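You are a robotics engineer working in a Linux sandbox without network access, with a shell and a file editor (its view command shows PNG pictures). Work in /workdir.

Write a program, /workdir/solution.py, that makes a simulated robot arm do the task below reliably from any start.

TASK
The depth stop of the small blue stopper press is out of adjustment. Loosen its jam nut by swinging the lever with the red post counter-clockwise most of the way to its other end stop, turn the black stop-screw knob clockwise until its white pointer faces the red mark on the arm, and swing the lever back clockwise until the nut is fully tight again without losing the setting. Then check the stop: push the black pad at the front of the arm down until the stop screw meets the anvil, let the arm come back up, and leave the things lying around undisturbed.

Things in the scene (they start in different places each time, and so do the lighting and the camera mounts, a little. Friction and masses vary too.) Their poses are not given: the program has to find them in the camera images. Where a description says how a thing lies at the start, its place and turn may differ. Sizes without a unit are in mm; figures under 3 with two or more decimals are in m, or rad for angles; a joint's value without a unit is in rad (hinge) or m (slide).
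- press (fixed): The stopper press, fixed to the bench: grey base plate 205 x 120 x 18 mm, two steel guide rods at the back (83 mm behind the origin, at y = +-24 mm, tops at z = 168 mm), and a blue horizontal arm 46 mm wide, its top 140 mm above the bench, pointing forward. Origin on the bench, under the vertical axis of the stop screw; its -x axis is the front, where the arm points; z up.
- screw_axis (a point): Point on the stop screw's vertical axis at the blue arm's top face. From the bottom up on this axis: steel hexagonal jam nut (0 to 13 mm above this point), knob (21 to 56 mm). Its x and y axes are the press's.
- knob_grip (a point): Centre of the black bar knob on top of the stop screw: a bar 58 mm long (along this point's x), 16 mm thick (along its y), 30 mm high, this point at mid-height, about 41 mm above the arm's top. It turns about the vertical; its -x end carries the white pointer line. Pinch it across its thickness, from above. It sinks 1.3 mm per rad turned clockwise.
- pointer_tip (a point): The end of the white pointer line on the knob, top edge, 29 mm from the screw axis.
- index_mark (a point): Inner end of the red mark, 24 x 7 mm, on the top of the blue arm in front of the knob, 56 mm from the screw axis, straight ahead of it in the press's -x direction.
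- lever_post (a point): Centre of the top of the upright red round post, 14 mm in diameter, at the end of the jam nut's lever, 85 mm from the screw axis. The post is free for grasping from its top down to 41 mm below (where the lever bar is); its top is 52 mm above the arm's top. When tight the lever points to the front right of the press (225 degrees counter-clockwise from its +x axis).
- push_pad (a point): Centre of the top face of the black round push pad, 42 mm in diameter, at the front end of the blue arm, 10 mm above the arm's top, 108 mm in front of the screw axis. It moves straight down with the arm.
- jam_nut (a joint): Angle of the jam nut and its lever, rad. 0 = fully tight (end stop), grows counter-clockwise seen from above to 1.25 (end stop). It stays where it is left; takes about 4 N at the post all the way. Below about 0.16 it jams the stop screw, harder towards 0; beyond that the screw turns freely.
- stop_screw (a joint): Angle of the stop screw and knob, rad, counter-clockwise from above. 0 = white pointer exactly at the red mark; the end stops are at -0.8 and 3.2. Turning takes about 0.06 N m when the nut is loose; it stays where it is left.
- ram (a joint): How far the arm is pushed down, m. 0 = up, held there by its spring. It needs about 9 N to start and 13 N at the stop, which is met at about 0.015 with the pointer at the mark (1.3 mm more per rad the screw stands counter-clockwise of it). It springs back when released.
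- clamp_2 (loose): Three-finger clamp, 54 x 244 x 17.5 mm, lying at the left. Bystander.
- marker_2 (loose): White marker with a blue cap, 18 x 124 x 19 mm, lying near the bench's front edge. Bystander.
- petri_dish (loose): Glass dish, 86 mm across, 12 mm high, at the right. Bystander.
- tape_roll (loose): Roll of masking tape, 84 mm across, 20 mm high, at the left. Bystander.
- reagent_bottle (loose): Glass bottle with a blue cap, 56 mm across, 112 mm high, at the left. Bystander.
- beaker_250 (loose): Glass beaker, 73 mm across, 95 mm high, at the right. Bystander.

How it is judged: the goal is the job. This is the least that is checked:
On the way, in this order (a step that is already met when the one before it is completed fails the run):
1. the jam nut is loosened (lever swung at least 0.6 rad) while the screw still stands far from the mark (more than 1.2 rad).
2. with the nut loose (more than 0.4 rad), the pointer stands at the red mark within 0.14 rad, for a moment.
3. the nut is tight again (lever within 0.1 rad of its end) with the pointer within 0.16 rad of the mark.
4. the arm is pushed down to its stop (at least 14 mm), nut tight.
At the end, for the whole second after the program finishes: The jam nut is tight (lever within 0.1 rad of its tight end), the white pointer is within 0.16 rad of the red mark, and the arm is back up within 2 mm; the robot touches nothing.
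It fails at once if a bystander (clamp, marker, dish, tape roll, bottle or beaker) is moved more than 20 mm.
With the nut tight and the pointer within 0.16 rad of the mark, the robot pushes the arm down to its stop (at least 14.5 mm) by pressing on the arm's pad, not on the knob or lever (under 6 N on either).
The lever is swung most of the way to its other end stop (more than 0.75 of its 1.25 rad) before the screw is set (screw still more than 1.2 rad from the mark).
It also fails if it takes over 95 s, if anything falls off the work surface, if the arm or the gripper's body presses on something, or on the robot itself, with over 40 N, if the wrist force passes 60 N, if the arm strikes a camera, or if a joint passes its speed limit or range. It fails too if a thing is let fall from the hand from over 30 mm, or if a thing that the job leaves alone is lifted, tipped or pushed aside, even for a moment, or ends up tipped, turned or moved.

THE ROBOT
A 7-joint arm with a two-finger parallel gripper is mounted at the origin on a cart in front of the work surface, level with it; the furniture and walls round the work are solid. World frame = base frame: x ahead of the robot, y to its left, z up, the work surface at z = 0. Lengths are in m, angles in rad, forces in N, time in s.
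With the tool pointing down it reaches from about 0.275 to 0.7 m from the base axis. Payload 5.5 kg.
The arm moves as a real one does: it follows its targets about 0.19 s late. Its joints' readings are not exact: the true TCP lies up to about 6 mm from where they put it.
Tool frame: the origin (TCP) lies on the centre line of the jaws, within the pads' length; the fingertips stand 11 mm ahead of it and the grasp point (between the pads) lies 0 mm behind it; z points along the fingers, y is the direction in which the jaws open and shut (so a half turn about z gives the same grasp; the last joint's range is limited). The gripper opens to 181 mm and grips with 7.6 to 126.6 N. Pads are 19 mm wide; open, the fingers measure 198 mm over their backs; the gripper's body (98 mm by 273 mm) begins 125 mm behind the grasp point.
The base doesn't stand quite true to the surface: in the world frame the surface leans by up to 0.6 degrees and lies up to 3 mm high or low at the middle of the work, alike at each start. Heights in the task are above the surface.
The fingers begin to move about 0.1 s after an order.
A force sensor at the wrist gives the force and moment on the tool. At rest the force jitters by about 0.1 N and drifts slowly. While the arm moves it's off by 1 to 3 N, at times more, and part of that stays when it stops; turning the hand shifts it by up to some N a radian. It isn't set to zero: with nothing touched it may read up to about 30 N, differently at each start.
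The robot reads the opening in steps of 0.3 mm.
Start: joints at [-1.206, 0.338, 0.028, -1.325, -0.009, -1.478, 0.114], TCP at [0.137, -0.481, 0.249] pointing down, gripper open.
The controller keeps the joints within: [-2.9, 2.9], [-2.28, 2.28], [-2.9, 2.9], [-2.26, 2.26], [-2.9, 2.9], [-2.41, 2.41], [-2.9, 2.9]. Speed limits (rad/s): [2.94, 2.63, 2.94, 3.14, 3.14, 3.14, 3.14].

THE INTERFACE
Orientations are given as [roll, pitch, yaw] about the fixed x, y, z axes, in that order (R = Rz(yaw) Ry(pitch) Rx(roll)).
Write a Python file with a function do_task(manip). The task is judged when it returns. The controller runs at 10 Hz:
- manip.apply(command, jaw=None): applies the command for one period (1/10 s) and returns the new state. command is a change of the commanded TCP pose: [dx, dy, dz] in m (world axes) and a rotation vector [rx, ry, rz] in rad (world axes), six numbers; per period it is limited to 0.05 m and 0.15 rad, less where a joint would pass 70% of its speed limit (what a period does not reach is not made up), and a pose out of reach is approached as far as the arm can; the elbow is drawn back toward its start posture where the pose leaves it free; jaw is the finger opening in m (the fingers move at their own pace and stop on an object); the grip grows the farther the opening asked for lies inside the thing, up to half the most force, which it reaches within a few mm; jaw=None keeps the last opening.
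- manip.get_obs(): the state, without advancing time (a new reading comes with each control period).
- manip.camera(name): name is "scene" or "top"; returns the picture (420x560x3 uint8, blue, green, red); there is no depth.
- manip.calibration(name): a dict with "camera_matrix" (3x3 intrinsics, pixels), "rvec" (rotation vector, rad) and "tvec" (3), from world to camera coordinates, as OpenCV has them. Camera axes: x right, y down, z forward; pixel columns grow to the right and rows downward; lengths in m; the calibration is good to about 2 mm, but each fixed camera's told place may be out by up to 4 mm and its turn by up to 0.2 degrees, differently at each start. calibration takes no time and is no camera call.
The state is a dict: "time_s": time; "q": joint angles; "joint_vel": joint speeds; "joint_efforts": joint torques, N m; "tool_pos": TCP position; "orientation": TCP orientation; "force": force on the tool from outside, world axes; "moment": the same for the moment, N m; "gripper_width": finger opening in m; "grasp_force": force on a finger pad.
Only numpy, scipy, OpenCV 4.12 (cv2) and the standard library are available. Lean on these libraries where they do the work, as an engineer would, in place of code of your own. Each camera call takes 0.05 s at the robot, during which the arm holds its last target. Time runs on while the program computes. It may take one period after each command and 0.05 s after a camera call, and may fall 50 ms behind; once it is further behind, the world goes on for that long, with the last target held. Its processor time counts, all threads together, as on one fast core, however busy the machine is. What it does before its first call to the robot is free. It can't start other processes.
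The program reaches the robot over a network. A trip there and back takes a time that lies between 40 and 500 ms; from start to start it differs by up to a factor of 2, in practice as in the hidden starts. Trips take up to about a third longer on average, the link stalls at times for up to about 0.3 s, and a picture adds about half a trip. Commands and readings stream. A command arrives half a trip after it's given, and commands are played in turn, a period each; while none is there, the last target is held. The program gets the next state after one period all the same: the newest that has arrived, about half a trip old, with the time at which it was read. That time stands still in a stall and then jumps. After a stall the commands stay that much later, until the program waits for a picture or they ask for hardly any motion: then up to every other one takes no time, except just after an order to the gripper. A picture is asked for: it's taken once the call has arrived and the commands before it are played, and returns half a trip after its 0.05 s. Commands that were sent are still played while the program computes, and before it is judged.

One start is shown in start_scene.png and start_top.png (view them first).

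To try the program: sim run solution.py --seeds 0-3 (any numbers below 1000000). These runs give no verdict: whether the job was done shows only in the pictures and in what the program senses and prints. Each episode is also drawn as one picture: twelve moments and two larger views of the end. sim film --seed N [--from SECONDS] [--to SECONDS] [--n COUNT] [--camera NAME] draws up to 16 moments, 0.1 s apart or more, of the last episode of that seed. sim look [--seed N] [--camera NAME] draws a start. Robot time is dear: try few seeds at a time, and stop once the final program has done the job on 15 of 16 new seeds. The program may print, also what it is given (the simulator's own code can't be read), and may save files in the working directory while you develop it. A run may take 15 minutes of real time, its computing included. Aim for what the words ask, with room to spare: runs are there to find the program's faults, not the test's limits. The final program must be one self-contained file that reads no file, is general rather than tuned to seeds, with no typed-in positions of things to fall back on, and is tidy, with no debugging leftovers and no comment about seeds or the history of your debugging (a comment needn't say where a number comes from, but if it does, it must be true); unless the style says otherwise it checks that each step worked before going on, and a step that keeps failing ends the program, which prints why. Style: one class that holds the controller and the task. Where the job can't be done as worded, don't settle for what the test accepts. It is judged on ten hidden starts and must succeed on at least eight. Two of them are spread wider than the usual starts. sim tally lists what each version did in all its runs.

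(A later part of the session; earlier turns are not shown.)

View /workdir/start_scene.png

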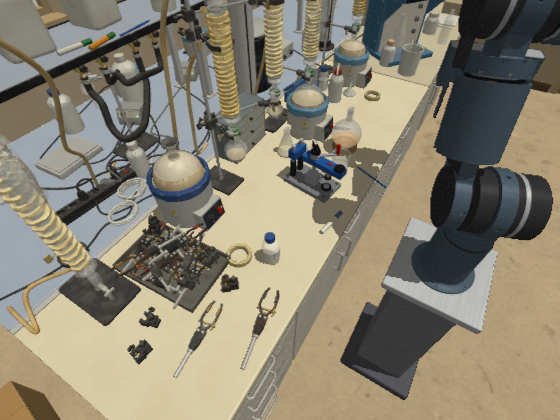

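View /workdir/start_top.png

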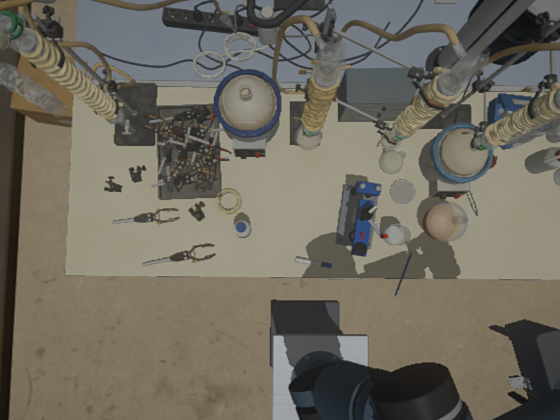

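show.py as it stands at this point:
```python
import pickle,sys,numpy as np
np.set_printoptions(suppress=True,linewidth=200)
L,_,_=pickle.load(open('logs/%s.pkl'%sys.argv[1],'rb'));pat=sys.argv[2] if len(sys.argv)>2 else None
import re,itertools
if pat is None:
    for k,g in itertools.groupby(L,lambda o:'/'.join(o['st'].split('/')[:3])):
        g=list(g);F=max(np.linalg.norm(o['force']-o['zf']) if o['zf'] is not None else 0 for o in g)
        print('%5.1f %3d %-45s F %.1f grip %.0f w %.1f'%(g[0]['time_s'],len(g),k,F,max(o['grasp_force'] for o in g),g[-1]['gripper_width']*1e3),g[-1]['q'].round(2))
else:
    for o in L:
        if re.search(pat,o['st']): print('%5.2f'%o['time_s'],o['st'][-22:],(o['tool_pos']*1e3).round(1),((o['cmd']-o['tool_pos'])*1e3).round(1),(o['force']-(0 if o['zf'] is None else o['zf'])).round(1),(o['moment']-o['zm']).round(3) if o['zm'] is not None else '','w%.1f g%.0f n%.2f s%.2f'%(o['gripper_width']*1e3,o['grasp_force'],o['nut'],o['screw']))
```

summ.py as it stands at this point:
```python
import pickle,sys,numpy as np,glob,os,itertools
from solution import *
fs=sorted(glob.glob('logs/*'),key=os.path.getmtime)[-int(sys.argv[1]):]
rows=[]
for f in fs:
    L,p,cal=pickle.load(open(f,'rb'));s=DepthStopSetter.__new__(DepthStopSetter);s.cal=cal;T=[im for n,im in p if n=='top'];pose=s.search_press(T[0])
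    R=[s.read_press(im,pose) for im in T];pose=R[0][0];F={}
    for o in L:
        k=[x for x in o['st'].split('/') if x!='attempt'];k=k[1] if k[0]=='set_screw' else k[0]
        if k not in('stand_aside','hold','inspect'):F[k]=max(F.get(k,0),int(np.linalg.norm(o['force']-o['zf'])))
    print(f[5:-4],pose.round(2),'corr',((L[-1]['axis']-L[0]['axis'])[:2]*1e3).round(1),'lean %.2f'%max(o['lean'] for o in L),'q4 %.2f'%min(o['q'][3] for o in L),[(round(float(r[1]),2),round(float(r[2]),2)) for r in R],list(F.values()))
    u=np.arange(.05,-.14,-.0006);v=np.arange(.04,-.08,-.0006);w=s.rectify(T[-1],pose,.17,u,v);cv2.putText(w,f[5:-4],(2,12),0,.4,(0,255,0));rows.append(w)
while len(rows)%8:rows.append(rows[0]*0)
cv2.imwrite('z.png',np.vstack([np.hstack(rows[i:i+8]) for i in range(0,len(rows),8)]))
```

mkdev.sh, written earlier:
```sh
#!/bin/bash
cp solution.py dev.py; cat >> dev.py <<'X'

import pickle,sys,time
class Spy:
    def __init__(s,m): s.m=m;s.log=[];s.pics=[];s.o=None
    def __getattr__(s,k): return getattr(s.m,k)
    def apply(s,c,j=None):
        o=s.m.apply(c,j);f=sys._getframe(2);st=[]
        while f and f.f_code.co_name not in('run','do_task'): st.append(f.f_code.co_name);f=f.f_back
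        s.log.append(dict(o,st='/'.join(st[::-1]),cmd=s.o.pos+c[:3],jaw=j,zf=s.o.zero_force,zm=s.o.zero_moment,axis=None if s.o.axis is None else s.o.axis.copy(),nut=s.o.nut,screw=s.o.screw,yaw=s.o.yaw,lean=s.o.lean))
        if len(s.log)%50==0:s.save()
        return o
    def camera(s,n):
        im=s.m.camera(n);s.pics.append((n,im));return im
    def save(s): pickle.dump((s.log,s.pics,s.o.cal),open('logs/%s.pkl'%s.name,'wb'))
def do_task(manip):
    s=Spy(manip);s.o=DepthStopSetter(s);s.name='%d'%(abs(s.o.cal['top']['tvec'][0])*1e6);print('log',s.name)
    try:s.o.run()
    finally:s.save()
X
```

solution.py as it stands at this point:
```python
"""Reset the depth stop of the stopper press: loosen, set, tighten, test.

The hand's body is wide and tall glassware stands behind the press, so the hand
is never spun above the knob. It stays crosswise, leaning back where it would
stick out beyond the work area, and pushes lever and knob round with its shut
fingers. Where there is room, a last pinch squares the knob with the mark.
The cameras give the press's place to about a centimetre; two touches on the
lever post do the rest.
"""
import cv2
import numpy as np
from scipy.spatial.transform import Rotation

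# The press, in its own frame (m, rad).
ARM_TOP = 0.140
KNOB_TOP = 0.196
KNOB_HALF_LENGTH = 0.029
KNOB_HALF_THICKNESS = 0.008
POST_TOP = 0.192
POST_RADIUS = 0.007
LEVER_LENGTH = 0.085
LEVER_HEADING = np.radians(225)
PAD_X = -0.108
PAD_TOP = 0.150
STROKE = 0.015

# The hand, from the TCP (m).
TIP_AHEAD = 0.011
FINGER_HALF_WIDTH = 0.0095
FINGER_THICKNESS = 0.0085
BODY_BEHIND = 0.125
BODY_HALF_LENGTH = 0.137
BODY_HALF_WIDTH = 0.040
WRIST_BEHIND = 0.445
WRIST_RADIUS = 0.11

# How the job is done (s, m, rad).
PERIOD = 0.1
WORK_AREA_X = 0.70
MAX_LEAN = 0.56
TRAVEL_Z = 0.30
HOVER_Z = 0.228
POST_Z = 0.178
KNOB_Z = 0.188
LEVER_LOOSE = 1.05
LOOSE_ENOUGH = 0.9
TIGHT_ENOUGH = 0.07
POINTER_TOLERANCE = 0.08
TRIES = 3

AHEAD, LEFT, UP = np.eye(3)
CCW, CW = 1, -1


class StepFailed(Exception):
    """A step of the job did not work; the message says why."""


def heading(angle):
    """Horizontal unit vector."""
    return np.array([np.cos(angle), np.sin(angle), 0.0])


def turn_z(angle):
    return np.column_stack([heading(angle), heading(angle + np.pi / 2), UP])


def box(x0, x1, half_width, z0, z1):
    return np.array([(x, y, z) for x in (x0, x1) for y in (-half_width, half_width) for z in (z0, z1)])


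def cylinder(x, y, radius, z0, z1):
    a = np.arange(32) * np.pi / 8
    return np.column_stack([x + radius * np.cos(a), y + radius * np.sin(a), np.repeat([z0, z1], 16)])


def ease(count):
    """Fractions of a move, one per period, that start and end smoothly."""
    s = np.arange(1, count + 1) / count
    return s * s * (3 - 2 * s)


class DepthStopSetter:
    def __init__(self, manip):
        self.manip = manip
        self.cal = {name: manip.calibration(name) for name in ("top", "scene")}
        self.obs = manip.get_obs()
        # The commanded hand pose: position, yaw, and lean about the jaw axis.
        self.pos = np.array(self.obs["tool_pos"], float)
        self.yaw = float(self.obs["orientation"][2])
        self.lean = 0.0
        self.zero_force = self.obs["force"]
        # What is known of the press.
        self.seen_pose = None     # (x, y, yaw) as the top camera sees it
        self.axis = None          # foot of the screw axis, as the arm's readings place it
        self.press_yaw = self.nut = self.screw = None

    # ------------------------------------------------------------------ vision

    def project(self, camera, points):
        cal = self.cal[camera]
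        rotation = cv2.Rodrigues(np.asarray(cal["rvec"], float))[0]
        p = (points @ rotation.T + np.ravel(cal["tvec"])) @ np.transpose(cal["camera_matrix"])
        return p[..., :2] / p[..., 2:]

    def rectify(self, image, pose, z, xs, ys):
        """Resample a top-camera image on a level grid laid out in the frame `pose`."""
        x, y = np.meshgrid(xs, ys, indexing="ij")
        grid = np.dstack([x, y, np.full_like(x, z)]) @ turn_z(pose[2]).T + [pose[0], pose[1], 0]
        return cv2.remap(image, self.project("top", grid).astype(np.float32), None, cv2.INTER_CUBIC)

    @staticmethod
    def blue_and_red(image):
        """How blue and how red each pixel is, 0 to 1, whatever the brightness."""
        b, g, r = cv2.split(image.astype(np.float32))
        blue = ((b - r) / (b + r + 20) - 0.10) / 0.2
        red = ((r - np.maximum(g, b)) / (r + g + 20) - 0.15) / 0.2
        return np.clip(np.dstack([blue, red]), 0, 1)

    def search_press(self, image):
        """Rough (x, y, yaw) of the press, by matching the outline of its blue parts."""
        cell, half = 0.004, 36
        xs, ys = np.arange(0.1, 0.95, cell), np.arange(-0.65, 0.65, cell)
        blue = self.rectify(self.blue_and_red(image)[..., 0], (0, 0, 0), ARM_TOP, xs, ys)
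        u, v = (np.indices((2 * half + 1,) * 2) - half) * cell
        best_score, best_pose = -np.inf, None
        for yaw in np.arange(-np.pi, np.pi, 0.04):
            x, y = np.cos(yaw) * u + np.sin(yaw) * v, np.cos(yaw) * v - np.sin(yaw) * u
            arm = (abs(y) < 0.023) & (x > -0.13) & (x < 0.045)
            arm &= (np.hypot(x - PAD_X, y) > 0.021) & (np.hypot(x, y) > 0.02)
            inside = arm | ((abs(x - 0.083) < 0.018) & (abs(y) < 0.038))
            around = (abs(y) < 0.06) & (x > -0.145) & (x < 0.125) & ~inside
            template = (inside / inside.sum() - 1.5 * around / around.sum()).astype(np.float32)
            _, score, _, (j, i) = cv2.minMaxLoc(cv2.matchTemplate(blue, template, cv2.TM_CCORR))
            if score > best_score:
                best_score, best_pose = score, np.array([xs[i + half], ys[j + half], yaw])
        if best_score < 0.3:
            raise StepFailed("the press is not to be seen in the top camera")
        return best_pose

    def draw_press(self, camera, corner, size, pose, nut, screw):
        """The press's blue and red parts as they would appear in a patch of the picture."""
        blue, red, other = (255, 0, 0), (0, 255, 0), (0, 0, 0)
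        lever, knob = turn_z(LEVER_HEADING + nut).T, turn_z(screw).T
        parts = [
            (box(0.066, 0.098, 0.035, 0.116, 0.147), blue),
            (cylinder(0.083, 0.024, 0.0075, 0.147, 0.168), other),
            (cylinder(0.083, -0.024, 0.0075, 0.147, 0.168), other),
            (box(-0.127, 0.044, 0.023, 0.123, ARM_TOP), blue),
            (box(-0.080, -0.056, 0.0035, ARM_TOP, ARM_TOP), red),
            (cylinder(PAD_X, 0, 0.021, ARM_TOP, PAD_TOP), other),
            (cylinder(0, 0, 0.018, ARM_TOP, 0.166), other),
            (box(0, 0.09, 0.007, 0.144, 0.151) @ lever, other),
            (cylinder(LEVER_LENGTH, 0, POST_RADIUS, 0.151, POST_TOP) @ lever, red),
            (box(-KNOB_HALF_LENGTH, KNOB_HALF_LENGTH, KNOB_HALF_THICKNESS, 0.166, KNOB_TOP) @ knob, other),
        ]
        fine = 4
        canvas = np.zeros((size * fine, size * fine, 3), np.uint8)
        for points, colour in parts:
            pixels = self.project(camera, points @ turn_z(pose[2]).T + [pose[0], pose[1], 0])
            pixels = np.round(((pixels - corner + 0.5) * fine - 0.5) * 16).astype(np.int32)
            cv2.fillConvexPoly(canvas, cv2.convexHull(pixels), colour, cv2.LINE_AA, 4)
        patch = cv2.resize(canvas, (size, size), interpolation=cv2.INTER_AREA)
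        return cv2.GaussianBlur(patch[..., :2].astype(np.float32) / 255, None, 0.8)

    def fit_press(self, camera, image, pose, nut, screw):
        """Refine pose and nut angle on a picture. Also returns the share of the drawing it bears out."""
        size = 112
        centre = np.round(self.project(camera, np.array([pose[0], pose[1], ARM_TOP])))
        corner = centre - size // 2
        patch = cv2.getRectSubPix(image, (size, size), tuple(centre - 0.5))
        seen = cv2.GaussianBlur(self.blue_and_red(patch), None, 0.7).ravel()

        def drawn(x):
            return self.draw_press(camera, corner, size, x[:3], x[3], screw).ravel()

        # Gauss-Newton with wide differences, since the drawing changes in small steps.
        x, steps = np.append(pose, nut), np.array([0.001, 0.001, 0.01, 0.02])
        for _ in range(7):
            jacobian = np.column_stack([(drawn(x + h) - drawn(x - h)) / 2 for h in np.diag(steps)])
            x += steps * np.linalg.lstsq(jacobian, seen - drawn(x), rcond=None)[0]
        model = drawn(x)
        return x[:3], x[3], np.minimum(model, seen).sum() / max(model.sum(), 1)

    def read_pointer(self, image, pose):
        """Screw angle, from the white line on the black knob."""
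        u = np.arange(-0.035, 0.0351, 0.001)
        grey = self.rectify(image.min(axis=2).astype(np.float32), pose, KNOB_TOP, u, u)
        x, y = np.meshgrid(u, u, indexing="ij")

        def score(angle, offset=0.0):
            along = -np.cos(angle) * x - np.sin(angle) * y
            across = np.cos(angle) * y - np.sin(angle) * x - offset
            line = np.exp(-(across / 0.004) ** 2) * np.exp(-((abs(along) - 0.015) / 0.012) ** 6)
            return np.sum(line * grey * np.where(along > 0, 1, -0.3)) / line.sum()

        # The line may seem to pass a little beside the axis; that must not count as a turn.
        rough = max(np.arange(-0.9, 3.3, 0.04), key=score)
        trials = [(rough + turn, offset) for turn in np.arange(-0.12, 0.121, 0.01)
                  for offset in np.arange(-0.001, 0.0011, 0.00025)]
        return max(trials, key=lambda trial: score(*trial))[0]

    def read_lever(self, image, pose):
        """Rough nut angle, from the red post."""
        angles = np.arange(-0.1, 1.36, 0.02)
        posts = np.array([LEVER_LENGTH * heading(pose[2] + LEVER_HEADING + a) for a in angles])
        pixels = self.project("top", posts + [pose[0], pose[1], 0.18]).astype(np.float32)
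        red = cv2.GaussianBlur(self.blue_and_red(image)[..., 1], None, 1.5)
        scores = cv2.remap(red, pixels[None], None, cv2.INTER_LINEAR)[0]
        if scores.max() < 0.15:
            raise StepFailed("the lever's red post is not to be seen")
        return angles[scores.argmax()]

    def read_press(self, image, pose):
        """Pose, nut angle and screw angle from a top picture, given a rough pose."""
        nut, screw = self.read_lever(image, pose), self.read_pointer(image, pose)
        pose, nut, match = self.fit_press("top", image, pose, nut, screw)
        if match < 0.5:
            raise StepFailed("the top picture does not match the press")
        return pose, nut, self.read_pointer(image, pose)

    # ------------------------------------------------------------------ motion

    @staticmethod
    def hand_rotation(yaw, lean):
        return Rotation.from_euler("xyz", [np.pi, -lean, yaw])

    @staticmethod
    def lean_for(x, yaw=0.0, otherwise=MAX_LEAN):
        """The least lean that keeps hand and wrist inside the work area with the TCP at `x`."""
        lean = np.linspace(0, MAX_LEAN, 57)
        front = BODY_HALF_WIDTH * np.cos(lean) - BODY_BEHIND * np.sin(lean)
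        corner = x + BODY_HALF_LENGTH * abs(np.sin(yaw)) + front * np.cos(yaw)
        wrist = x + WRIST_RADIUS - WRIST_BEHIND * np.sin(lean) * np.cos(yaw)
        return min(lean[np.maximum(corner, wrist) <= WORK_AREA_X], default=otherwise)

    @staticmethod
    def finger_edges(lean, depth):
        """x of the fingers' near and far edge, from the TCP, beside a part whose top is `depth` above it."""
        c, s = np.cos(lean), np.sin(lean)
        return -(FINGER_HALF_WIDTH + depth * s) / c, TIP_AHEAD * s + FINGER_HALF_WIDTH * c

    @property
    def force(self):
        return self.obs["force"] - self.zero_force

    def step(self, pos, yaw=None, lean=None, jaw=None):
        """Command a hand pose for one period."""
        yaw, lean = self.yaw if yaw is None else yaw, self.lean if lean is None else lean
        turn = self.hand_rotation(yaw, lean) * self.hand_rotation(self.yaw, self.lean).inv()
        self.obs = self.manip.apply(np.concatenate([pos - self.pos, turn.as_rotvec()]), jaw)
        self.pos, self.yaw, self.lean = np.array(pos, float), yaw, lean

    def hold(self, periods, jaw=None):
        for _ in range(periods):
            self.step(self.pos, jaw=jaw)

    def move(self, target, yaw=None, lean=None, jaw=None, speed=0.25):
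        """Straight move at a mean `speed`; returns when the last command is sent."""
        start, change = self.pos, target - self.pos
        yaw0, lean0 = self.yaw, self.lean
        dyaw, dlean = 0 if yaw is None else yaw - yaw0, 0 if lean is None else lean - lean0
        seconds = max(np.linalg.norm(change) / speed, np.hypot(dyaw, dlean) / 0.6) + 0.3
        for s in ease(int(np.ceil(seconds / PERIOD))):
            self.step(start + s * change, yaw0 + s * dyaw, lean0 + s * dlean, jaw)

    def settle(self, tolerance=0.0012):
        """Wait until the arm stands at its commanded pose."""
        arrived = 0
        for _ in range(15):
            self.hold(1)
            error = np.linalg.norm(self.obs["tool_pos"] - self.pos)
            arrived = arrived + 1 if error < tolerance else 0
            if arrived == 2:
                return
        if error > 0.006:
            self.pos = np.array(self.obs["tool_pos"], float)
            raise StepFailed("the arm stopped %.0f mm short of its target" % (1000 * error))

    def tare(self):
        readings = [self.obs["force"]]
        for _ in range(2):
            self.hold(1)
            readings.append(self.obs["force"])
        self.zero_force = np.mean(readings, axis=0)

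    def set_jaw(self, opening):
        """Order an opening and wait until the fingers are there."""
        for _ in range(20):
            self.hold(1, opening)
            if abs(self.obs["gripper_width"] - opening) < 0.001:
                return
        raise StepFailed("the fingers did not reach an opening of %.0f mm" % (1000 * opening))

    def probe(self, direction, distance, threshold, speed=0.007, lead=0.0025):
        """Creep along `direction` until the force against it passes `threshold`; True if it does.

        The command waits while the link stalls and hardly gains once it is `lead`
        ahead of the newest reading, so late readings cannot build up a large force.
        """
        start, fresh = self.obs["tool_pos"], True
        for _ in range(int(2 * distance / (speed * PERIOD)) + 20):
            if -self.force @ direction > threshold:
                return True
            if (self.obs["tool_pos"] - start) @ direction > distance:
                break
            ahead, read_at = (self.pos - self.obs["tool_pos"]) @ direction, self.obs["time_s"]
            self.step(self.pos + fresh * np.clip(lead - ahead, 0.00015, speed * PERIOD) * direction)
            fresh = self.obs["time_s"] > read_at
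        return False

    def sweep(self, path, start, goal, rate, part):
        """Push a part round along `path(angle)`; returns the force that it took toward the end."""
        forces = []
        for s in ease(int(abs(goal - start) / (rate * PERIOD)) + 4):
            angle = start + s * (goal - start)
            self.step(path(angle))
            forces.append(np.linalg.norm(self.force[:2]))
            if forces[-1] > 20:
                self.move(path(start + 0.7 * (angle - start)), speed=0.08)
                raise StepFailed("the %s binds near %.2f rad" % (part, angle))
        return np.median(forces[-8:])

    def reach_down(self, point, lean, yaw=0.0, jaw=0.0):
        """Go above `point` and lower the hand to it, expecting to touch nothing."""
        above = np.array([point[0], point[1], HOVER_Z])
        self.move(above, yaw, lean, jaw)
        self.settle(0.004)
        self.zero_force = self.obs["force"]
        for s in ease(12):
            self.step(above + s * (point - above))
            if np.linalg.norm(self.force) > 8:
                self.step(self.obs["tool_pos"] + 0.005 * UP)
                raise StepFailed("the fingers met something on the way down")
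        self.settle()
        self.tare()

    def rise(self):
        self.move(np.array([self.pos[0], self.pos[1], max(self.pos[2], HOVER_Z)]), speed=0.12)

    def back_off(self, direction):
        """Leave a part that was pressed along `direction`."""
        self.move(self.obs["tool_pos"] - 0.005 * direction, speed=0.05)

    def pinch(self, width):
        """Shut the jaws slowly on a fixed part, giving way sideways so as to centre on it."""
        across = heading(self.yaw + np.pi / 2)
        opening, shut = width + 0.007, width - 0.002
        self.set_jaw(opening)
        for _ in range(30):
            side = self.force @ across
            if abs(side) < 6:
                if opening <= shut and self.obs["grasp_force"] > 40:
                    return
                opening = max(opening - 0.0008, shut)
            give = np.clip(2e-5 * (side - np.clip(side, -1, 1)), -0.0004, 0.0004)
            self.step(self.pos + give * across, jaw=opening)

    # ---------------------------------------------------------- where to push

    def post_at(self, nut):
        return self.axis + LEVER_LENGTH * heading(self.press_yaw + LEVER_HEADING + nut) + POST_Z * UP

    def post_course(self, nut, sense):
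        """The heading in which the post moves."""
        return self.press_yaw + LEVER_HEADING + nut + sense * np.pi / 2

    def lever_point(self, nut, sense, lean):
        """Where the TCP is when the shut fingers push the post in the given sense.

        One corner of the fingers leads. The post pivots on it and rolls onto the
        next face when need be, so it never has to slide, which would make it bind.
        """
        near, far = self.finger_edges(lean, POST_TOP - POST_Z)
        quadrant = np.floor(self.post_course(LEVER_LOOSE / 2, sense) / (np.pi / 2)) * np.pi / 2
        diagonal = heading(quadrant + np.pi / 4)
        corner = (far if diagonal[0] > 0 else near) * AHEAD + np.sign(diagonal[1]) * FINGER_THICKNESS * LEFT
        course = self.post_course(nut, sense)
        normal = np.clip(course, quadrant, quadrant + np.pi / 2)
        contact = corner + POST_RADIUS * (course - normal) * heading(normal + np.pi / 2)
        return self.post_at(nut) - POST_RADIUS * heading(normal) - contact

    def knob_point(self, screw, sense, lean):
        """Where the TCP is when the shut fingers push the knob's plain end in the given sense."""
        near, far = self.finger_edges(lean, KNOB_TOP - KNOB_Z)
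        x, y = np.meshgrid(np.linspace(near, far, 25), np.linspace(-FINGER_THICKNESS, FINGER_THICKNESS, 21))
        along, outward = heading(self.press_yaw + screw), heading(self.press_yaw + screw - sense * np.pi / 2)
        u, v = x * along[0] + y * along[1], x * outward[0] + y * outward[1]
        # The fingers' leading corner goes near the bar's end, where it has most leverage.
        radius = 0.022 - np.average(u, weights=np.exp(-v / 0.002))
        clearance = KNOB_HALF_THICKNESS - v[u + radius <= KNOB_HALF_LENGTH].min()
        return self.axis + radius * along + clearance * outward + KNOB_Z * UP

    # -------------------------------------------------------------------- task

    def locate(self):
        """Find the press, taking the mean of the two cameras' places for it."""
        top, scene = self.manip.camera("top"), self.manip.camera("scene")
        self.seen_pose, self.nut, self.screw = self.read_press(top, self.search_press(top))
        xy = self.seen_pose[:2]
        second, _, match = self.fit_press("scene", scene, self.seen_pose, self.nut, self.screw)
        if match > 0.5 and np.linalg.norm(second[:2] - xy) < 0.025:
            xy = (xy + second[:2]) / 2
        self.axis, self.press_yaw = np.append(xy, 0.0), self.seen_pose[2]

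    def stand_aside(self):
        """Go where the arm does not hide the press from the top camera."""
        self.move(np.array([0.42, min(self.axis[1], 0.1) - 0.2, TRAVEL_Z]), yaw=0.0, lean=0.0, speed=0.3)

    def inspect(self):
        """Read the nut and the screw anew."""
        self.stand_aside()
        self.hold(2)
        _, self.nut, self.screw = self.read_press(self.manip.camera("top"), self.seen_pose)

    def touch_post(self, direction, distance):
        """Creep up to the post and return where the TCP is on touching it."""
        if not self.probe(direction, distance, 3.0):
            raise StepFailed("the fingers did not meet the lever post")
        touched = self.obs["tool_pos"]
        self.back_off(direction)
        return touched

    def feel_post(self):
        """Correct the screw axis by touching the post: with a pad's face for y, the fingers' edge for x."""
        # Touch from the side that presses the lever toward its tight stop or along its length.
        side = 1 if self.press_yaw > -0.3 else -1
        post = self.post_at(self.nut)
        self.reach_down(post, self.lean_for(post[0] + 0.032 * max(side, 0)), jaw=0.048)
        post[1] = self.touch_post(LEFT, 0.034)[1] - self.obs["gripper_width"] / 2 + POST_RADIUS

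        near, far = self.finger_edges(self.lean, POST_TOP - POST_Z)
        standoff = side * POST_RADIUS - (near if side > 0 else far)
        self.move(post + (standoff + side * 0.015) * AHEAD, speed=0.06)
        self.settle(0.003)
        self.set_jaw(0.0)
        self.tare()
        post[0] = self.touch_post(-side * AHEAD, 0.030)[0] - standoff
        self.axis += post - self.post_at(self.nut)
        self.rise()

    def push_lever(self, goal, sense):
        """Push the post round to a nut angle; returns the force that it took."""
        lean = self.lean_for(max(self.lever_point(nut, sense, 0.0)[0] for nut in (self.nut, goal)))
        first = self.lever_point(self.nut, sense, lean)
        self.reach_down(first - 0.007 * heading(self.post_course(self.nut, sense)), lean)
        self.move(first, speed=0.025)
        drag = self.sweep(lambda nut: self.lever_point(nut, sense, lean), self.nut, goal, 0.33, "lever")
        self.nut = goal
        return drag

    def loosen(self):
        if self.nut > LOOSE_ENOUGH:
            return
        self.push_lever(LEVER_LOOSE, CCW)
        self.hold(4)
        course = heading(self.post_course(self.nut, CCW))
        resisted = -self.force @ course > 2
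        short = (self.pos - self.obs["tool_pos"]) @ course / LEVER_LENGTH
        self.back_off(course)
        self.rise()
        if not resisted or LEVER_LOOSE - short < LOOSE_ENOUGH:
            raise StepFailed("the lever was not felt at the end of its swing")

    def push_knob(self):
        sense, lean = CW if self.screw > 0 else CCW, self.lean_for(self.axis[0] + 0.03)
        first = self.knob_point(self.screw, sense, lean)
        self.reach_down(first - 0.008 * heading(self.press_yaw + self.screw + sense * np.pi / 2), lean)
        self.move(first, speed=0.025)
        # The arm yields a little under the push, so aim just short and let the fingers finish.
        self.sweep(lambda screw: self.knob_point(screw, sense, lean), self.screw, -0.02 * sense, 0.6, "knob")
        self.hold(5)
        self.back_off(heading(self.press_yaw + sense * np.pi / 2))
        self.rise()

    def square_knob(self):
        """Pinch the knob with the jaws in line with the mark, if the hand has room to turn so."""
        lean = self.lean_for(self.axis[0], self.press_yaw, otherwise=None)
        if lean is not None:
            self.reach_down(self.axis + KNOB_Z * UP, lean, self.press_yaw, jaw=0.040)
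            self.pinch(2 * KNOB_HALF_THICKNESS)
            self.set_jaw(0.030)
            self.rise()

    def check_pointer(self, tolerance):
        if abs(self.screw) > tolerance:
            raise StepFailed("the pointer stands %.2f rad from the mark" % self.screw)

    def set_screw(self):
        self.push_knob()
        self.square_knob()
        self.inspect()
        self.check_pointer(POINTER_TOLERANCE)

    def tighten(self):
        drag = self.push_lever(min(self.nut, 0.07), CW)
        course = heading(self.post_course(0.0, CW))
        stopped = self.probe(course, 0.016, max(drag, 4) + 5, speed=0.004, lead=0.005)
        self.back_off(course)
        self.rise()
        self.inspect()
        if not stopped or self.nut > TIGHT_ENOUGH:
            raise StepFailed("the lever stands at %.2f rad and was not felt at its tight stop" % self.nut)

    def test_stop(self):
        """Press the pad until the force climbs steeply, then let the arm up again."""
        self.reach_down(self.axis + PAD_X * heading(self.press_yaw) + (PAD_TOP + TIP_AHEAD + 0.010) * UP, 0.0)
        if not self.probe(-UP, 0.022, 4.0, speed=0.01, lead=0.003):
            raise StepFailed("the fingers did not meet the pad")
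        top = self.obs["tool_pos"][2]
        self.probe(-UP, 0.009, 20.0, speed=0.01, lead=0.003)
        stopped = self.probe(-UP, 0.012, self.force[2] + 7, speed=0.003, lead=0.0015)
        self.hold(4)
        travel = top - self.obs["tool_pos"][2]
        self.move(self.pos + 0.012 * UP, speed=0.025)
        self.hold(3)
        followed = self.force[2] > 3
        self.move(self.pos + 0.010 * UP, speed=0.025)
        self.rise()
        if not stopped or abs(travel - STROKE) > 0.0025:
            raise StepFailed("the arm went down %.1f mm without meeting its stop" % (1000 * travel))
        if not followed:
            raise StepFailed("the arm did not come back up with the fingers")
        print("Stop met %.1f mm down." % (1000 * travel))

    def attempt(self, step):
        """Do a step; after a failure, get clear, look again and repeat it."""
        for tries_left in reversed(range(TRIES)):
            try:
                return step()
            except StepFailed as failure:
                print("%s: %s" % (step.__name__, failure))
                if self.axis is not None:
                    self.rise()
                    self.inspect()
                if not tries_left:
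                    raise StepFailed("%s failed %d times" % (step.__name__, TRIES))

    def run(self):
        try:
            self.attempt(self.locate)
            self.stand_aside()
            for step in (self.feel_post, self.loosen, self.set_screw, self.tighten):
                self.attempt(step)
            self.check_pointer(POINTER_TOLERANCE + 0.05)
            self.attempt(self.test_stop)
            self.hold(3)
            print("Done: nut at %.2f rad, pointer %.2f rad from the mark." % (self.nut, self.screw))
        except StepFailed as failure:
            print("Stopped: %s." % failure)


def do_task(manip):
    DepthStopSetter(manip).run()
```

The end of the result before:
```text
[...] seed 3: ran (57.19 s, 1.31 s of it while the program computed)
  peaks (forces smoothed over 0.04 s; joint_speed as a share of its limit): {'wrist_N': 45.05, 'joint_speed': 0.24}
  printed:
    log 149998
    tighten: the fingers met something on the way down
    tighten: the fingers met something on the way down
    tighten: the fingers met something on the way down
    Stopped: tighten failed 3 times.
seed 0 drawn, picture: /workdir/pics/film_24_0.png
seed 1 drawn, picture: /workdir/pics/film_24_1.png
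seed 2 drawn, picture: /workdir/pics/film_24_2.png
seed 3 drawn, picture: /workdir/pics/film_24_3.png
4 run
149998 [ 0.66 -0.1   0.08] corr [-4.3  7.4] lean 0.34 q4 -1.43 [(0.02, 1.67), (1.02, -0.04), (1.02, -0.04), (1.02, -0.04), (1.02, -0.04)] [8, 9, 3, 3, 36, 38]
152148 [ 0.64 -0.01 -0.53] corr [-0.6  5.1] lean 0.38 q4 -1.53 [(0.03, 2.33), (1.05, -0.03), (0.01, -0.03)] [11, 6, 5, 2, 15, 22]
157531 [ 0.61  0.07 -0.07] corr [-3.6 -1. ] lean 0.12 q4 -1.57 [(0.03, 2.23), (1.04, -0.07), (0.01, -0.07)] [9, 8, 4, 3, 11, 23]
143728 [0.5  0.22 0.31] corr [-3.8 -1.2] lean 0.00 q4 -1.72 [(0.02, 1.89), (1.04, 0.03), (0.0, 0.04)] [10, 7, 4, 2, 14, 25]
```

```bash
cd /workdir; python3 show.py 149998 'tighten/push_lever/reach_down' | awk 'NR>12 && NR<45'; python3 show.py 149998 'attempt/rise'|head -8; sim film --seed 3 --from 44 --to 47 --n 4; sim film --seed 3 --from 45 --to 46.5 --n 4 --camera top
```

```text
43.02 _lever/reach_down/move [ 618.5 -211.   249.9] [ 55.5  20.  -11.8] [-0.9 -0.1 -0.1]  w0.3 g0 n1.02 s-0.04
43.12 _lever/reach_down/move [ 642.1 -200.3  244.1] [ 48.9  15.9 -10.1] [0.2 0.3 0.1]  w0.3 g0 n1.02 s-0.04
43.22 _lever/reach_down/move [ 663.  -191.8  238.8] [41.  12.4 -8. ] [ 0.5 -0.3  0.6]  w0.3 g0 n1.02 s-0.04
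43.32 _lever/reach_down/move [ 680.9 -184.7  234.2] [31.4  8.6 -5.5] [-0.2  0.9 -0.4]  w0.3 g0 n1.02 s-0.04
43.42 _lever/reach_down/move [ 695.7 -180.1  231.1] [19.6  5.1 -3.1] [-0.1  0.1 -0.6]  w0.3 g0 n1.02 s-0.04
43.52 reach_down/settle/hold [ 706.1 -177.   229.1] [ 9.2  2.1 -1.1] [ 0.2  0.6 -0.8]  w0.3 g0 n1.02 s-0.04
43.62 reach_down/settle/hold [ 711.5 -175.5  228.1] [ 3.8  0.6 -0.1] [ 0.7  0.2 -0.6]  w0.3 g0 n1.02 s-0.04
43.72 reach_down/settle/hold [ 712.8 -175.5  228. ] [2.5 0.5 0. ] [-7.4  0.7  1.3]  w0.3 g3 n1.02 s-0.04
43.82 /push_lever/reach_down [ 713.  -175.5  228. ] [ 2.3  0.5 -1. ] [-2.5  0.9 -0.6]  w0.3 g5 n1.02 s-0.04
43.92 /push_lever/reach_down [ 713.1 -175.5  228.1] [ 2.2  0.6 -3.8] [-5.   1.6 -0.9]  w0.3 g6 n1.02 s-0.04
44.02 /push_lever/reach_down [ 713.3 -175.5  228.1] [ 2.   0.6 -7.9] [-12.6   2.5   0.1]  w0.3 g10 n1.02 s-0.04
44.12 /push_lever/reach_down [ 713.8 -175.6  227.7] [-0.4  0.1  5.3] [-31.5   4.9  13.9]  w0.3 g19 n1.02 s-0.04
46.56 _lever/reach_down/move [ 420.4 -290.   300.4] [ 2.6  1.1 -1.1] [ 7.4 -0.6 -1.5]  w0.3 g0 n1.02 s-0.04
46.66 _lever/reach_down/move [ 420.3 -290.   300.3] [11.   4.4 -3.1] [ 7.4 -0.8 -1.3]  w0.3 g0 n1.02 s-0.04
46.76 _lever/reach_down/move [ 420.2 -289.9  300.2] [24.2  9.4 -6.1] [ 6.5 -0.  -1.2]  w0.3 g0 n1.02 s-0.04
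46.86 _lever/reach_down/move [ 425.  -290.9  299.9] [ 36.4  17.  -10. ] [ 6.7 -1.3 -1.1]  w0.3 g0 n1.02 s-0.04
46.96 _lever/reach_down/move [ 436.2 -288.2  298.9] [ 45.4  22.2 -13.9] [ 6.1 -1.8 -0.8]  w0.3 g0 n1.02 s-0.04
47.06 _lever/reach_down/move [ 454.  -279.9  294.8] [ 50.4  22.8 -15.3] [ 7.5 -0.9 -1.1]  w0.3 g0 n1.02 s-0.04
47.16 _lever/reach_down/move [ 474.2 -270.8  288.6] [ 54.8  23.3 -15.2] [ 8.  -0.7 -1.7]  w0.3 g0 n1.02 s-0.04
47.26 _lever/reach_down/move [ 495.8 -262.1  282.4] [ 58.8  24.6 -15.3] [ 7.6 -1.3 -0.8]  w0.3 g0 n1.02 s-0.04
47.36 _lever/reach_down/move [ 519.2 -253.1  276.6] [ 61.5  25.7 -15.8] [ 7.2  0.  -1.2]  w0.3 g0 n1.02 s-0.04
47.46 _lever/reach_down/move [ 543.7 -243.2  270.3] [ 62.7  25.8 -15.7] [ 7.1 -0.1 -0.9]  w0.3 g0 n1.02 s-0.04
47.56 _lever/reach_down/move [ 568.2 -232.8  263. ] [ 62.7  25.  -14.4] [ 7.3 -1.7 -2.1]  w0.3 g0 n1.02 s-0.04
47.66 _lever/reach_down/move [ 592.2 -221.7  254.9] [ 61.5  22.8 -11.9] [ 7.7 -1.2 -1.6]  w0.3 g0 n1.02 s-0.04
47.76 _lever/reach_down/move [ 615.9 -210.5  247.3] [58.1 19.5 -9.3] [ 8.  -0.7 -1.6]  w0.3 g0 n1.02 s-0.04
47.86 _lever/reach_down/move [ 639.5 -199.9  241.5] [51.5 15.4 -7.5] [ 7.6  0.4 -1.2]  w0.3 g0 n1.02 s-0.04
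47.96 _lever/reach_down/move [ 660.4 -191.6  236.2] [43.6 12.2 -5.4] [ 8.2 -0.6 -1.4]  w0.3 g0 n1.02 s-0.04
48.06 _lever/reach_down/move [ 678.4 -184.5  231.6] [34.   8.4 -2.9] [ 7.2  0.1 -2.6]  w0.3 g0 n1.02 s-0.04
48.16 _lever/reach_down/move [ 694.1 -180.   229.4] [21.3  5.  -1.4] [ 7.4 -0.6 -1.4]  w0.3 g0 n1.02 s-0.04
48.26 reach_down/settle/hold [ 705.2 -176.9  228.2] [10.1  2.  -0.2] [ 7.9 -0.2 -1.1]  w0.3 g0 n1.02 s-0.04
48.36 reach_down/settle/hold [ 711.  -175.5  227.6] [4.3 0.5 0.4] [ 7.7  0.2 -1.6]  w0.3 g0 n1.02 s-0.04
48.46 reach_down/settle/hold [ 712.8 -175.3  227.7] [2.6 0.4 0.3] [ 2.  -0.3 -1.7]  w0.3 g3 n1.02 s-0.04
44.22 attempt/rise/move [ 714.  -175.6  227.5] [-0.6  0.   5.6] [-31.9   4.6  19.8]  w0.3 g20 n1.02 s-0.04
44.32 attempt/rise/move [ 713.7 -175.5  227.4] [-0.4 -0.1  5.6] [-17.    1.2  15.5]  w0.3 g12 n1.02 s-0.04
44.42 attempt/rise/move [ 713.3 -175.4  228.1] [ 0.  -0.1  5. ] [-6.1 -0.7 -3.2]  w0.3 g7 n1.02 s-0.04
49.06 attempt/rise/move [ 714.  -175.2  227.1] [-0.6  0.   5.4] [-32.7  -1.3  20.2]  w0.3 g20 n1.02 s-0.04
49.16 attempt/rise/move [ 713.8 -175.2  227. ] [-0.4 -0.1  5.5] [-19.5  -4.4  19.2]  w0.3 g14 n1.02 s-0.04
49.26 attempt/rise/move [ 713.4 -175.1  227.5] [-0.  -0.2  5. ] [-9.2 -5.3  1.5]  w0.3 g8 n1.02 s-0.04
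53.72 attempt/rise/move [ 714.  -175.1  227. ] [-0.6  0.   5.4] [-33.2  -2.3  20.2]  w0.3 g20 n1.02 s-0.04
53.82 attempt/rise/move [ 713.8 -175.1  227. ] [-0.5 -0.   5.4] [-20.6  -5.2  19.7]  w0.3 g14 n1.02 s-0.04
picture: /workdir/pics/part_1_3.png
picture: /workdir/pics/part_2_3.png
```

```bash
cd /workdir; python3 - <<'E'
s=open('solution.py').read()
def rep(a,b):
    global s
    assert s.count(a)==1,a
    s=s.replace(a,b)
a=s.index("        def score(angle");b=s.index("    def read_lever")
s=s[:a]+'''        def score(angle):
            along = -np.cos(angle) * x - np.sin(angle) * y
            across = np.cos(angle) * y - np.sin(angle) * x
            line = np.exp(-(across / 0.004) ** 2) * np.exp(-((abs(along) - 0.017) / 0.011) ** 6)
            return np.sum(line * grey * np.where(along > 0, 1, -0.3)) / line.sum()

        rough = max(np.arange(-0.9, 3.3, 0.05), key=score)
        return max(rough + np.arange(-0.05, 0.051, 0.005), key=score)

'''+s[b:]
rep('''        self.move(above, yaw, lean, jaw)
        self.settle(0.004)
        self.zero_force = self.obs["force"]
        for s in ease(12):
            self.step(above + s * (point - above))
            if np.linalg.norm(self.force) > 8:
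                self.step(self.obs["tool_pos"] + 0.005 * UP)
                raise StepFailed("the fingers met something on the way down")
        self.settle()
''','''        self.zero_force = self.obs["force"]
        self.move(above, yaw, lean, jaw)
        self.settle(0.004)
        self.glide(point)
        self.settle()
''')
rep('''    def reach_down(''','''    def glide(self, target, speed=0.055):
        """A slow straight move that should touch nothing; if it does, the hand draws back."""
        start = self.pos
        for s in ease(int(np.linalg.norm(target - start) / (speed * PERIOD)) + 3):
            if np.linalg.norm(self.force) > 9:
                self.step(start)
                self.hold(3)
                raise StepFailed("the hand met something on its way")
            self.step(start + s * (target - start))

    def reach_down(''')
a=s.index("    def push_lever");b=s.index("    def push_knob")
s=s[:a]+'''    def push_lever(self, goal, sense):
        """Push the post round to a nut angle; returns the force that it took."""
        lean = self.lean_for(max(self.lever_point(nut, sense, 0.0)[0] for nut in (self.nut, goal)))
        first = self.lever_point(self.nut, sense, lean)
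        course = heading(self.post_course(self.nut, sense))
        behind = first - 0.006 * course
        if behind[0] < WORK_AREA_X - 0.03:
            self.reach_down(behind, lean)
        else:
            # Glassware may overhang that spot: come down between post and knob and slip round low.
            beside = self.post_at(self.nut) - 0.028 * heading(self.press_yaw + LEVER_HEADING + self.nut)
            self.reach_down(beside, lean)
            self.glide(beside + ((behind - beside) @ course) * course)
            self.glide(behind)
        self.move(first, speed=0.025)
        drag = self.sweep(lambda nut: self.lever_point(nut, sense, lean), self.nut, goal, 0.33, "lever")
        self.nut = goal
        return drag

    def loosen(self):
        if self.nut > LOOSE_ENOUGH:
            return
        # Swing a little less where the post would come near the edge of the work area.
        swings = np.linspace(LOOSE_ENOUGH + 0.07, LEVER_LOOSE, 8)
        goal = max((nut for nut in swings if self.post_at(nut)[0] < WORK_AREA_X - 0.025), default=swings[0])
        self.push_lever(goal, CCW)
        self.hold(4)
        course = heading(self.post_course(goal, CCW))
        resisted = -self.force @ course > 2
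        short = (self.pos - self.obs["tool_pos"]) @ course / LEVER_LENGTH
        self.back_off(course)
        self.rise()
        if not resisted or goal - short < LOOSE_ENOUGH:
            raise StepFailed("the lever was not felt at the end of its swing")

'''+s[b:]
rep("LOOSE_ENOUGH = 0.9\n","LOOSE_ENOUGH = 0.85\n")
rep("        # The arm yields a little under the push, so aim just short and let the fingers finish.\n","")
rep("-0.02 * sense, 0.6","0.0, 0.6")
open('solution.py','w').write(s)
E
sed -i 's/self.screw, 0.0, 0.6, "knob"/self.screw, -0.02 * sense, 0.6, "knob"/' solution.py
./mkdev.sh; sim run dev.py --seeds 3-8; python3 summ.py 6
```

```text
seed 3: ran (70.88 s, 0.47 s of it while the program computed)
  peaks (forces smoothed over 0.04 s; joint_speed as a share of its limit): {'wrist_N': 23.73, 'joint_speed': 0.21}
  printed:
    log 149998
    Stop met 15.6 mm down.
    Done: nut at -0.00 rad, pointer 0.02 rad from the mark.
seed 4: ran (67.78 s, 0.59 s of it while the program computed)
  peaks (forces smoothed over 0.04 s; joint_speed as a share of its limit): {'wrist_N': 23.12, 'joint_speed': 0.21}
  printed:
    log 148446
    Stop met 15.5 mm down.
    Done: nut at 0.01 rad, pointer 0.02 rad from the mark.
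seed 5: ran (68.33 s, 0.54 s of it while the program computed)
  peaks (forces smoothed over 0.04 s; joint_speed as a share of its limit): {'wrist_N': 24.12, 'joint_speed': 0.24}
  printed:
    log 148562
    Stop met 15.5 mm down.
    Done: nut at 0.00 rad, pointer -0.00 rad from the mark.
seed 6: ran (68.93 s, 0.5 s of it while the program computed)
  peaks (forces smoothed over 0.04 s; joint_speed as a share of its limit): {'wrist_N': 25.17, 'joint_speed': 0.17}
  printed:
    log 120827
    Stop met 15.7 mm down.
    Done: nut at -0.00 rad, pointer -0.01 rad from the mark.
seed 7: ran (67.98 s, 0.43 s of it while the program computed)
  peaks (forces smoothed over 0.04 s; joint_speed as a share of its limit): {'wrist_N': 24.46, 'joint_speed': 0.19}
  printed:
    log 124331
    Stop met 15.7 mm down.
    Done: nut at 0.01 rad, pointer 0.01 rad from the mark.
seed 8: ran (67.05 s, 0.36 s of it while the program computed)
  peaks (forces smoothed over 0.04 s; joint_speed as a share of its limit): {'wrist_N': 24.32, 'joint_speed': 0.27}
  printed:
    log 146128
    Stop met 15.8 mm down.
    Done: nut at 0.00 rad, pointer 0.01 rad from the mark.
seed 3 drawn, picture: /workdir/pics/film_30_3.png
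seed 4 drawn, picture: /workdir/pics/film_30_4.png
seed 5 drawn, picture: /workdir/pics/film_30_5.png
seed 6 drawn, picture: /workdir/pics/film_30_6.png
seed 7 drawn, picture: /workdir/pics/film_30_7.png
seed 8 drawn, picture: /workdir/pics/film_30_8.png
6 run
148446 [ 0.62 -0.03 -0.09] corr [-1.1  5.9] lean 0.14 q4 -1.50 [(0.02, 2.18), (1.03, 0.02), (0.01, 0.02)] [9, 9, 4, 2, 11, 23]
149998 [ 0.66 -0.1   0.08] corr [-4.3  7.4] lean 0.26 q4 -1.40 [(0.02, 1.73), (0.9, 0.02), (-0.0, 0.02)] [8, 8, 3, 3, 14, 23]
148562 [ 0.55 -0.   -0.15] corr [-5.   4.2] lean 0.00 q4 -1.70 [(0.02, 1.68), (1.04, -0.0), (0.0, -0.0)] [13, 10, 4, 2, 12, 24]
120827 [ 0.54 -0.02  0.17] corr [-6.   6.5] lean 0.00 q4 -1.72 [(0.01, 2.47), (1.05, -0.01), (-0.0, -0.01)] [7, 8, 4, 4, 11, 24]
124331 [ 0.61  0.06 -0.01] corr [-3.5  4.6] lean 0.13 q4 -1.55 [(0.01, 1.65), (1.04, 0.02), (0.01, 0.01)] [12, 7, 4, 3, 11, 24]
146128 [ 0.58 -0.09 -0.23] corr [-5.2  9. ] lean 0.05 q4 -1.59 [(0.02, 1.76), (1.04, 0.01), (0.0, 0.01)] [10, 8, 4, 1, 12, 24]
```

```bash
cd /workdir; python3 - <<'E'
s=open('solution.py').read()
s=s.replace('''        self.sweep(lambda screw: self.knob_point(screw, sense, lean), self.screw, -0.02 * sense, 0.6, "knob")''','''        just_short = -0.02 * sense
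        self.sweep(lambda screw: self.knob_point(screw, sense, lean), self.screw, just_short, 0.6, "knob")''')
open('solution.py','w').write(s)
E
./mkdev.sh; sim run dev.py --seeds 9-11; python3 summ.py 3
```

```text
seed 9: ran (67.08 s, 0.29 s of it while the program computed)
  peaks (forces smoothed over 0.04 s; joint_speed as a share of its limit): {'wrist_N': 25.29, 'joint_speed': 0.17}
  printed:
    log 152614
    Stop met 15.9 mm down.
    Done: nut at -0.00 rad, pointer 0.01 rad from the mark.
seed 10: ran (67.67 s, 0.52 s of it while the program computed)
  peaks (forces smoothed over 0.04 s; joint_speed as a share of its limit): {'wrist_N': 24.7, 'joint_speed': 0.34}
  printed:
    log 134322
    Stop met 15.5 mm down.
    Done: nut at -0.00 rad, pointer 0.00 rad from the mark.
seed 11: ran (64.41 s, 0.51 s of it while the program computed)
  peaks (forces smoothed over 0.04 s; joint_speed as a share of its limit): {'wrist_N': 23.73, 'joint_speed': 0.18}
  printed:
    log 138715
    Stop met 15.7 mm down.
    Done: nut at 0.01 rad, pointer 0.02 rad from the mark.
seed 9 drawn, picture: /workdir/pics/film_33_9.png
seed 10 drawn, picture: /workdir/pics/film_33_10.png
seed 11 drawn, picture: /workdir/pics/film_33_11.png
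3 run
138715 [ 0.65 -0.05 -0.86] corr [3.1 5.2] lean 0.22 q4 -1.43 [(0.04, 1.81), (1.06, 0.02), (0.01, 0.02)] [11, 6, 4, 15, 23]
134322 [ 0.55 -0.12 -0.73] corr [-0.5  4.4] lean 0.00 q4 -1.63 [(0.01, 2.11), (1.05, 0.01), (-0.0, 0.0)] [14, 7, 5, 1, 11, 24]
152614 [ 0.54 -0.04  0.26] corr [-3.2  0.8] lean 0.00 q4 -1.72 [(0.03, 2.23), (1.04, 0.01), (-0.0, 0.01)] [7, 11, 4, 9, 15, 25]
```

```bash
cd /workdir; cp solution.py survey.py; cat >> survey.py <<'E'

def do_task(m):
    s=DepthStopSetter(m);top,sc=m.camera('top'),m.camera('scene')
    p,n,a=s.read_press(top,s.search_press(top));m1=s.fit_press('top',top,p,n,a)[2];q,_,m2=s.fit_press('scene',sc,p,n,a)
    print('R',p.round(3),'nut %.2f screw %.2f match %.2f %.2f'%(n,a,m1,m2),((q-p)*1e3).round(0))
E
sim run survey.py --seeds 100-139 | grep -E '^seed [0-9]+:|R \[|rror|Step' | sed 's/ran (.*//' | paste - -
```

```text
seed 100: 	    R [ 0.602  0.046 -0.569] nut 0.01 screw 2.51 match 0.67 0.91 [ 1.  2. -7.]
seed 101: 	    R [0.595 0.006 0.407] nut 0.03 screw 1.86 match 0.90 0.89 [ 1.  4. 14.]
seed 102: 	    R [ 0.518  0.118 -0.198] nut 0.01 screw 2.24 match 0.87 0.93 [-6.  0.  8.]
seed 103: 	    R [ 0.531 -0.079  0.143] nut -0.00 screw 2.36 match 0.91 0.93 [ -3. -11.  14.]
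seed 104: 	    R [ 0.679 -0.035 -0.811] nut 0.02 screw 2.02 match 0.91 0.90 [ 3.  0. -2.]
seed 105: 	    R [0.617 0.127 0.11 ] nut 0.01 screw 1.99 match 0.92 0.66 [  3. -15.  11.]
seed 106: 	    R [ 0.664 -0.077  0.383] nut 0.01 screw 1.81 match 0.92 0.90 [ 5.  4. 13.]
seed 107: 	    R [ 0.576 -0.072 -0.316] nut 0.01 screw 2.08 match 0.91 0.91 [1. 4. 5.]
seed 108: 	    R [ 0.566 -0.042 -0.483] nut 0.02 screw 1.89 match 0.92 0.92 [-6.  1. -2.]
seed 109: 	    R [ 0.581  0.056 -0.365] nut 0.01 screw 2.20 match 0.91 0.91 [ 1. 12.  1.]
seed 110: 	    R [ 0.528 -0.081  0.075] nut 0.03 screw 1.84 match 0.92 0.93 [4. 5. 8.]
seed 111: 	    R [0.558 0.026 0.002] nut 0.00 screw 2.33 match 0.90 0.90 [-2.  3. 17.]
seed 112: 	    R [ 0.576 -0.074 -0.243] nut 0.01 screw 1.99 match 0.92 0.93 [ 3. -6.  8.]
seed 113: 	    R [ 0.639 -0.01   0.044] nut 0.03 screw 2.00 match 0.87 0.92 [-4.  0. 14.]
seed 114: 	    R [ 0.633 -0.036 -0.588] nut 0.01 screw 2.31 match 0.92 0.91 [ 4. 11. -1.]
seed 115: 	    R [ 0.594 -0.039  0.274] nut 0.01 screw 1.62 match 0.92 0.68 [ 7. -6. 12.]
seed 116: 	    R [0.581 0.07  0.34 ] nut 0.02 screw 2.06 match 0.82 0.91 [-1. -0. 17.]
seed 117: 	    R [ 0.543 -0.078 -0.067] nut 0.01 screw 2.09 match 0.90 0.48 [-3. -1. -4.]
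seed 118: 	    R [0.576 0.195 0.192] nut 0.01 screw 2.12 match 0.91 0.74 [-1. -2. 20.]
seed 119: 	    R [ 0.626 -0.002 -0.565] nut 0.00 screw 2.35 match 0.93 0.90 [-5. -7. -5.]
seed 120: 	    R [ 0.546 -0.129 -0.244] nut 0.02 screw 2.14 match 0.91 0.94 [3. 1. 8.]
seed 121: 	    R [0.593 0.059 0.179] nut 0.02 screw 2.11 match 0.88 0.92 [-2. 10. 16.]
seed 122: 	    R [ 0.561 -0.069 -0.425] nut 0.01 screw 2.35 match 0.68 0.92 [-0.  9.  6.]
seed 123: 	    R [ 0.53   0.006 -0.398] nut 0.03 screw 1.80 match 0.91 0.93 [-6. -4.  1.]
seed 124: 	    R [ 0.635  0.007 -0.179] nut 0.04 screw 2.22 match 0.90 0.92 [-3.  6.  9.]
seed 125: 	    R [0.538 0.14  0.198] nut 0.01 screw 1.68 match 0.82 0.58 [ 6. -8.  2.]
seed 126: 	    R [0.592 0.051 0.354] nut 0.00 screw 1.74 match 0.91 0.69 [ 1.  2. 13.]
seed 127: 	    R [ 0.606 -0.034  0.698] nut 0.01 screw 1.83 match 0.88 0.71 [-4. -4. -2.]
seed 128: 	    R [ 0.682 -0.057 -0.277] nut 0.02 screw 1.74 match 0.93 0.92 [-2.  3. -3.]
seed 129: 	    R [ 0.541 -0.091 -0.155] nut 0.02 screw 2.30 match 0.91 0.92 [ 1. -2. 11.]
seed 130: 	    R [0.622 0.034 0.11 ] nut 0.02 screw 2.29 match 0.90 0.46 [-1. -7. 15.]
seed 131: 	    R [ 0.615  0.081 -0.058] nut 0.03 screw 1.71 match 0.91 0.91 [-1.  6.  8.]
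seed 132: 	    R [0.552 0.055 0.251] nut 0.02 screw 2.33 match 0.90 0.91 [-5.  3.  9.]
seed 133: 	    R [ 0.58  -0.024  0.171] nut 0.00 screw 2.12 match 0.85 0.90 [ 0.  4. 16.]
seed 134: 	    R [0.569 0.088 0.107] nut 0.02 screw 1.84 match 0.56 0.90 [-5.  5. 12.]
seed 135: 	    R [ 0.663 -0.069  0.373] nut 0.00 screw 1.80 match 0.87 0.78 [-0. 11. 10.]
seed 136: 	    R [ 0.601 -0.042 -0.19 ] nut 0.02 screw 2.37 match 0.91 0.94 [ 1. -5.  5.]
seed 137: 	    R [0.573 0.102 0.493] nut 0.02 screw 2.03 match 0.92 0.91 [-1. -1. 14.]
seed 138: 	    R [0.516 0.082 0.668] nut 0.01 screw 2.34 match 0.76 0.91 [-5.  5.  4.]
seed 139: 	    R [ 0.686 -0.049 -0.665] nut -0.01 screw 2.48 match 0.88 0.90 [-1.  4. -5.]
```

```bash
cd /workdir; sim look --seed 134 --camera top; python3 -c "
import cv2,numpy as np
from solution import *
a=cv2.imread('pics/look_134.png');print(a.shape);a=a[140:260,230:350];f=DepthStopSetter.blue_and_red(a)
cv2.imwrite('z2.png',cv2.resize(np.hstack([a,np.dstack([f[...,0],0*f[...,0],f[...,1]])*255]).astype(np.uint8),None,fx=6,fy=6,interpolation=0))"; sim run dev.py --seeds 106; sim run dev.py --seeds 127-128;  sim run dev.py --seeds 139; python3 summ.py 4
```

View /workdir/z2.png

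```text
picture: /workdir/pics/look_3.png
seed 106: ran (72.43 s, 0.29 s of it while the program computed)
  peaks (forces smoothed over 0.04 s; joint_speed as a share of its limit): {'wrist_N': 22.42, 'joint_speed': 0.31}
  printed:
    log 106433
    Stop met 15.7 mm down.
    Done: nut at -0.00 rad, pointer 0.04 rad from the mark.
seed 106 drawn, picture: /workdir/pics/film_74_106.png
1 run
seed 127: ran (72.17 s, 0.43 s of it while the program computed)
  peaks (forces smoothed over 0.04 s; joint_speed as a share of its limit): {'wrist_N': 23.25, 'joint_speed': 0.28}
  printed:
    log 152724
    Stop met 15.5 mm down.
    Done: nut at -0.01 rad, pointer 0.01 rad from the mark.
seed 128: ran (70.48 s, 0.42 s of it while the program computed)
  peaks (forces smoothed over 0.04 s; joint_speed as a share of its limit): {'wrist_N': 23.69, 'joint_speed': 0.28}
  printed:
    log 142272
    Stop met 15.7 mm down.
    Done: nut at 0.01 rad, pointer 0.04 rad from the mark.
seed 127 drawn, picture: /workdir/pics/film_76_127.png
seed 128 drawn, picture: /workdir/pics/film_76_128.png
2 run
seed 139: ran (66.37 s, 0.47 s of it while the program computed)
  peaks (forces smoothed over 0.04 s; joint_speed as a share of its limit): {'wrist_N': 22.95, 'joint_speed': 0.28}
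  printed:
    log 126924
    Stop met 15.8 mm down.
    Done: nut at -0.01 rad, pointer 0.00 rad from the mark.
seed 139 drawn, picture: /workdir/pics/film_77_139.png
1 run
106433 [ 0.66 -0.08  0.38] corr [-1.6  5.9] lean 0.47 q4 -1.62 [(0.01, 1.81), (0.89, 0.04), (-0.0, 0.04)] [8, 7, 4, 3, 13, 22]
142272 [ 0.68 -0.06 -0.28] corr [-0.9  3.9] lean 0.45 q4 -1.57 [(0.02, 1.74), (0.96, 0.04), (0.01, 0.03)] [9, 8, 5, 4, 12, 23]
152724 [ 0.61 -0.03  0.7 ] corr [-0.8  4.9] lean 0.23 q4 -1.44 [(0.01, 1.83), (1.02, 0.01), (-0.01, 0.01)] [8, 7, 5, 7, 13, 23]
126924 [ 0.69 -0.05 -0.66] corr [-2.6  4.8] lean 0.42 q4 -1.62 [(-0.01, 2.48), (1.05, 0.0), (-0.01, 0.0)] [12, 6, 7, 11, 22]
[ WARN:0@0.370] global loadsave.cpp:275 findDecoder imread_('pics/look_134.png'): can't open/read file: check file path/integrity
Traceback (most recent call last):
  File "<string>", line 4, in <module>
    a=cv2.imread('pics/look_134.png');print(a.shape);a=a[140:260,230:350];f=DepthStopSetter.blue_and_red(a)
                                            ^^^^^^^
AttributeError: 'NoneType' object has no attribute 'shape'
```

```text
The path /workdir/z2.png does not exist. Please provide a valid path.
```

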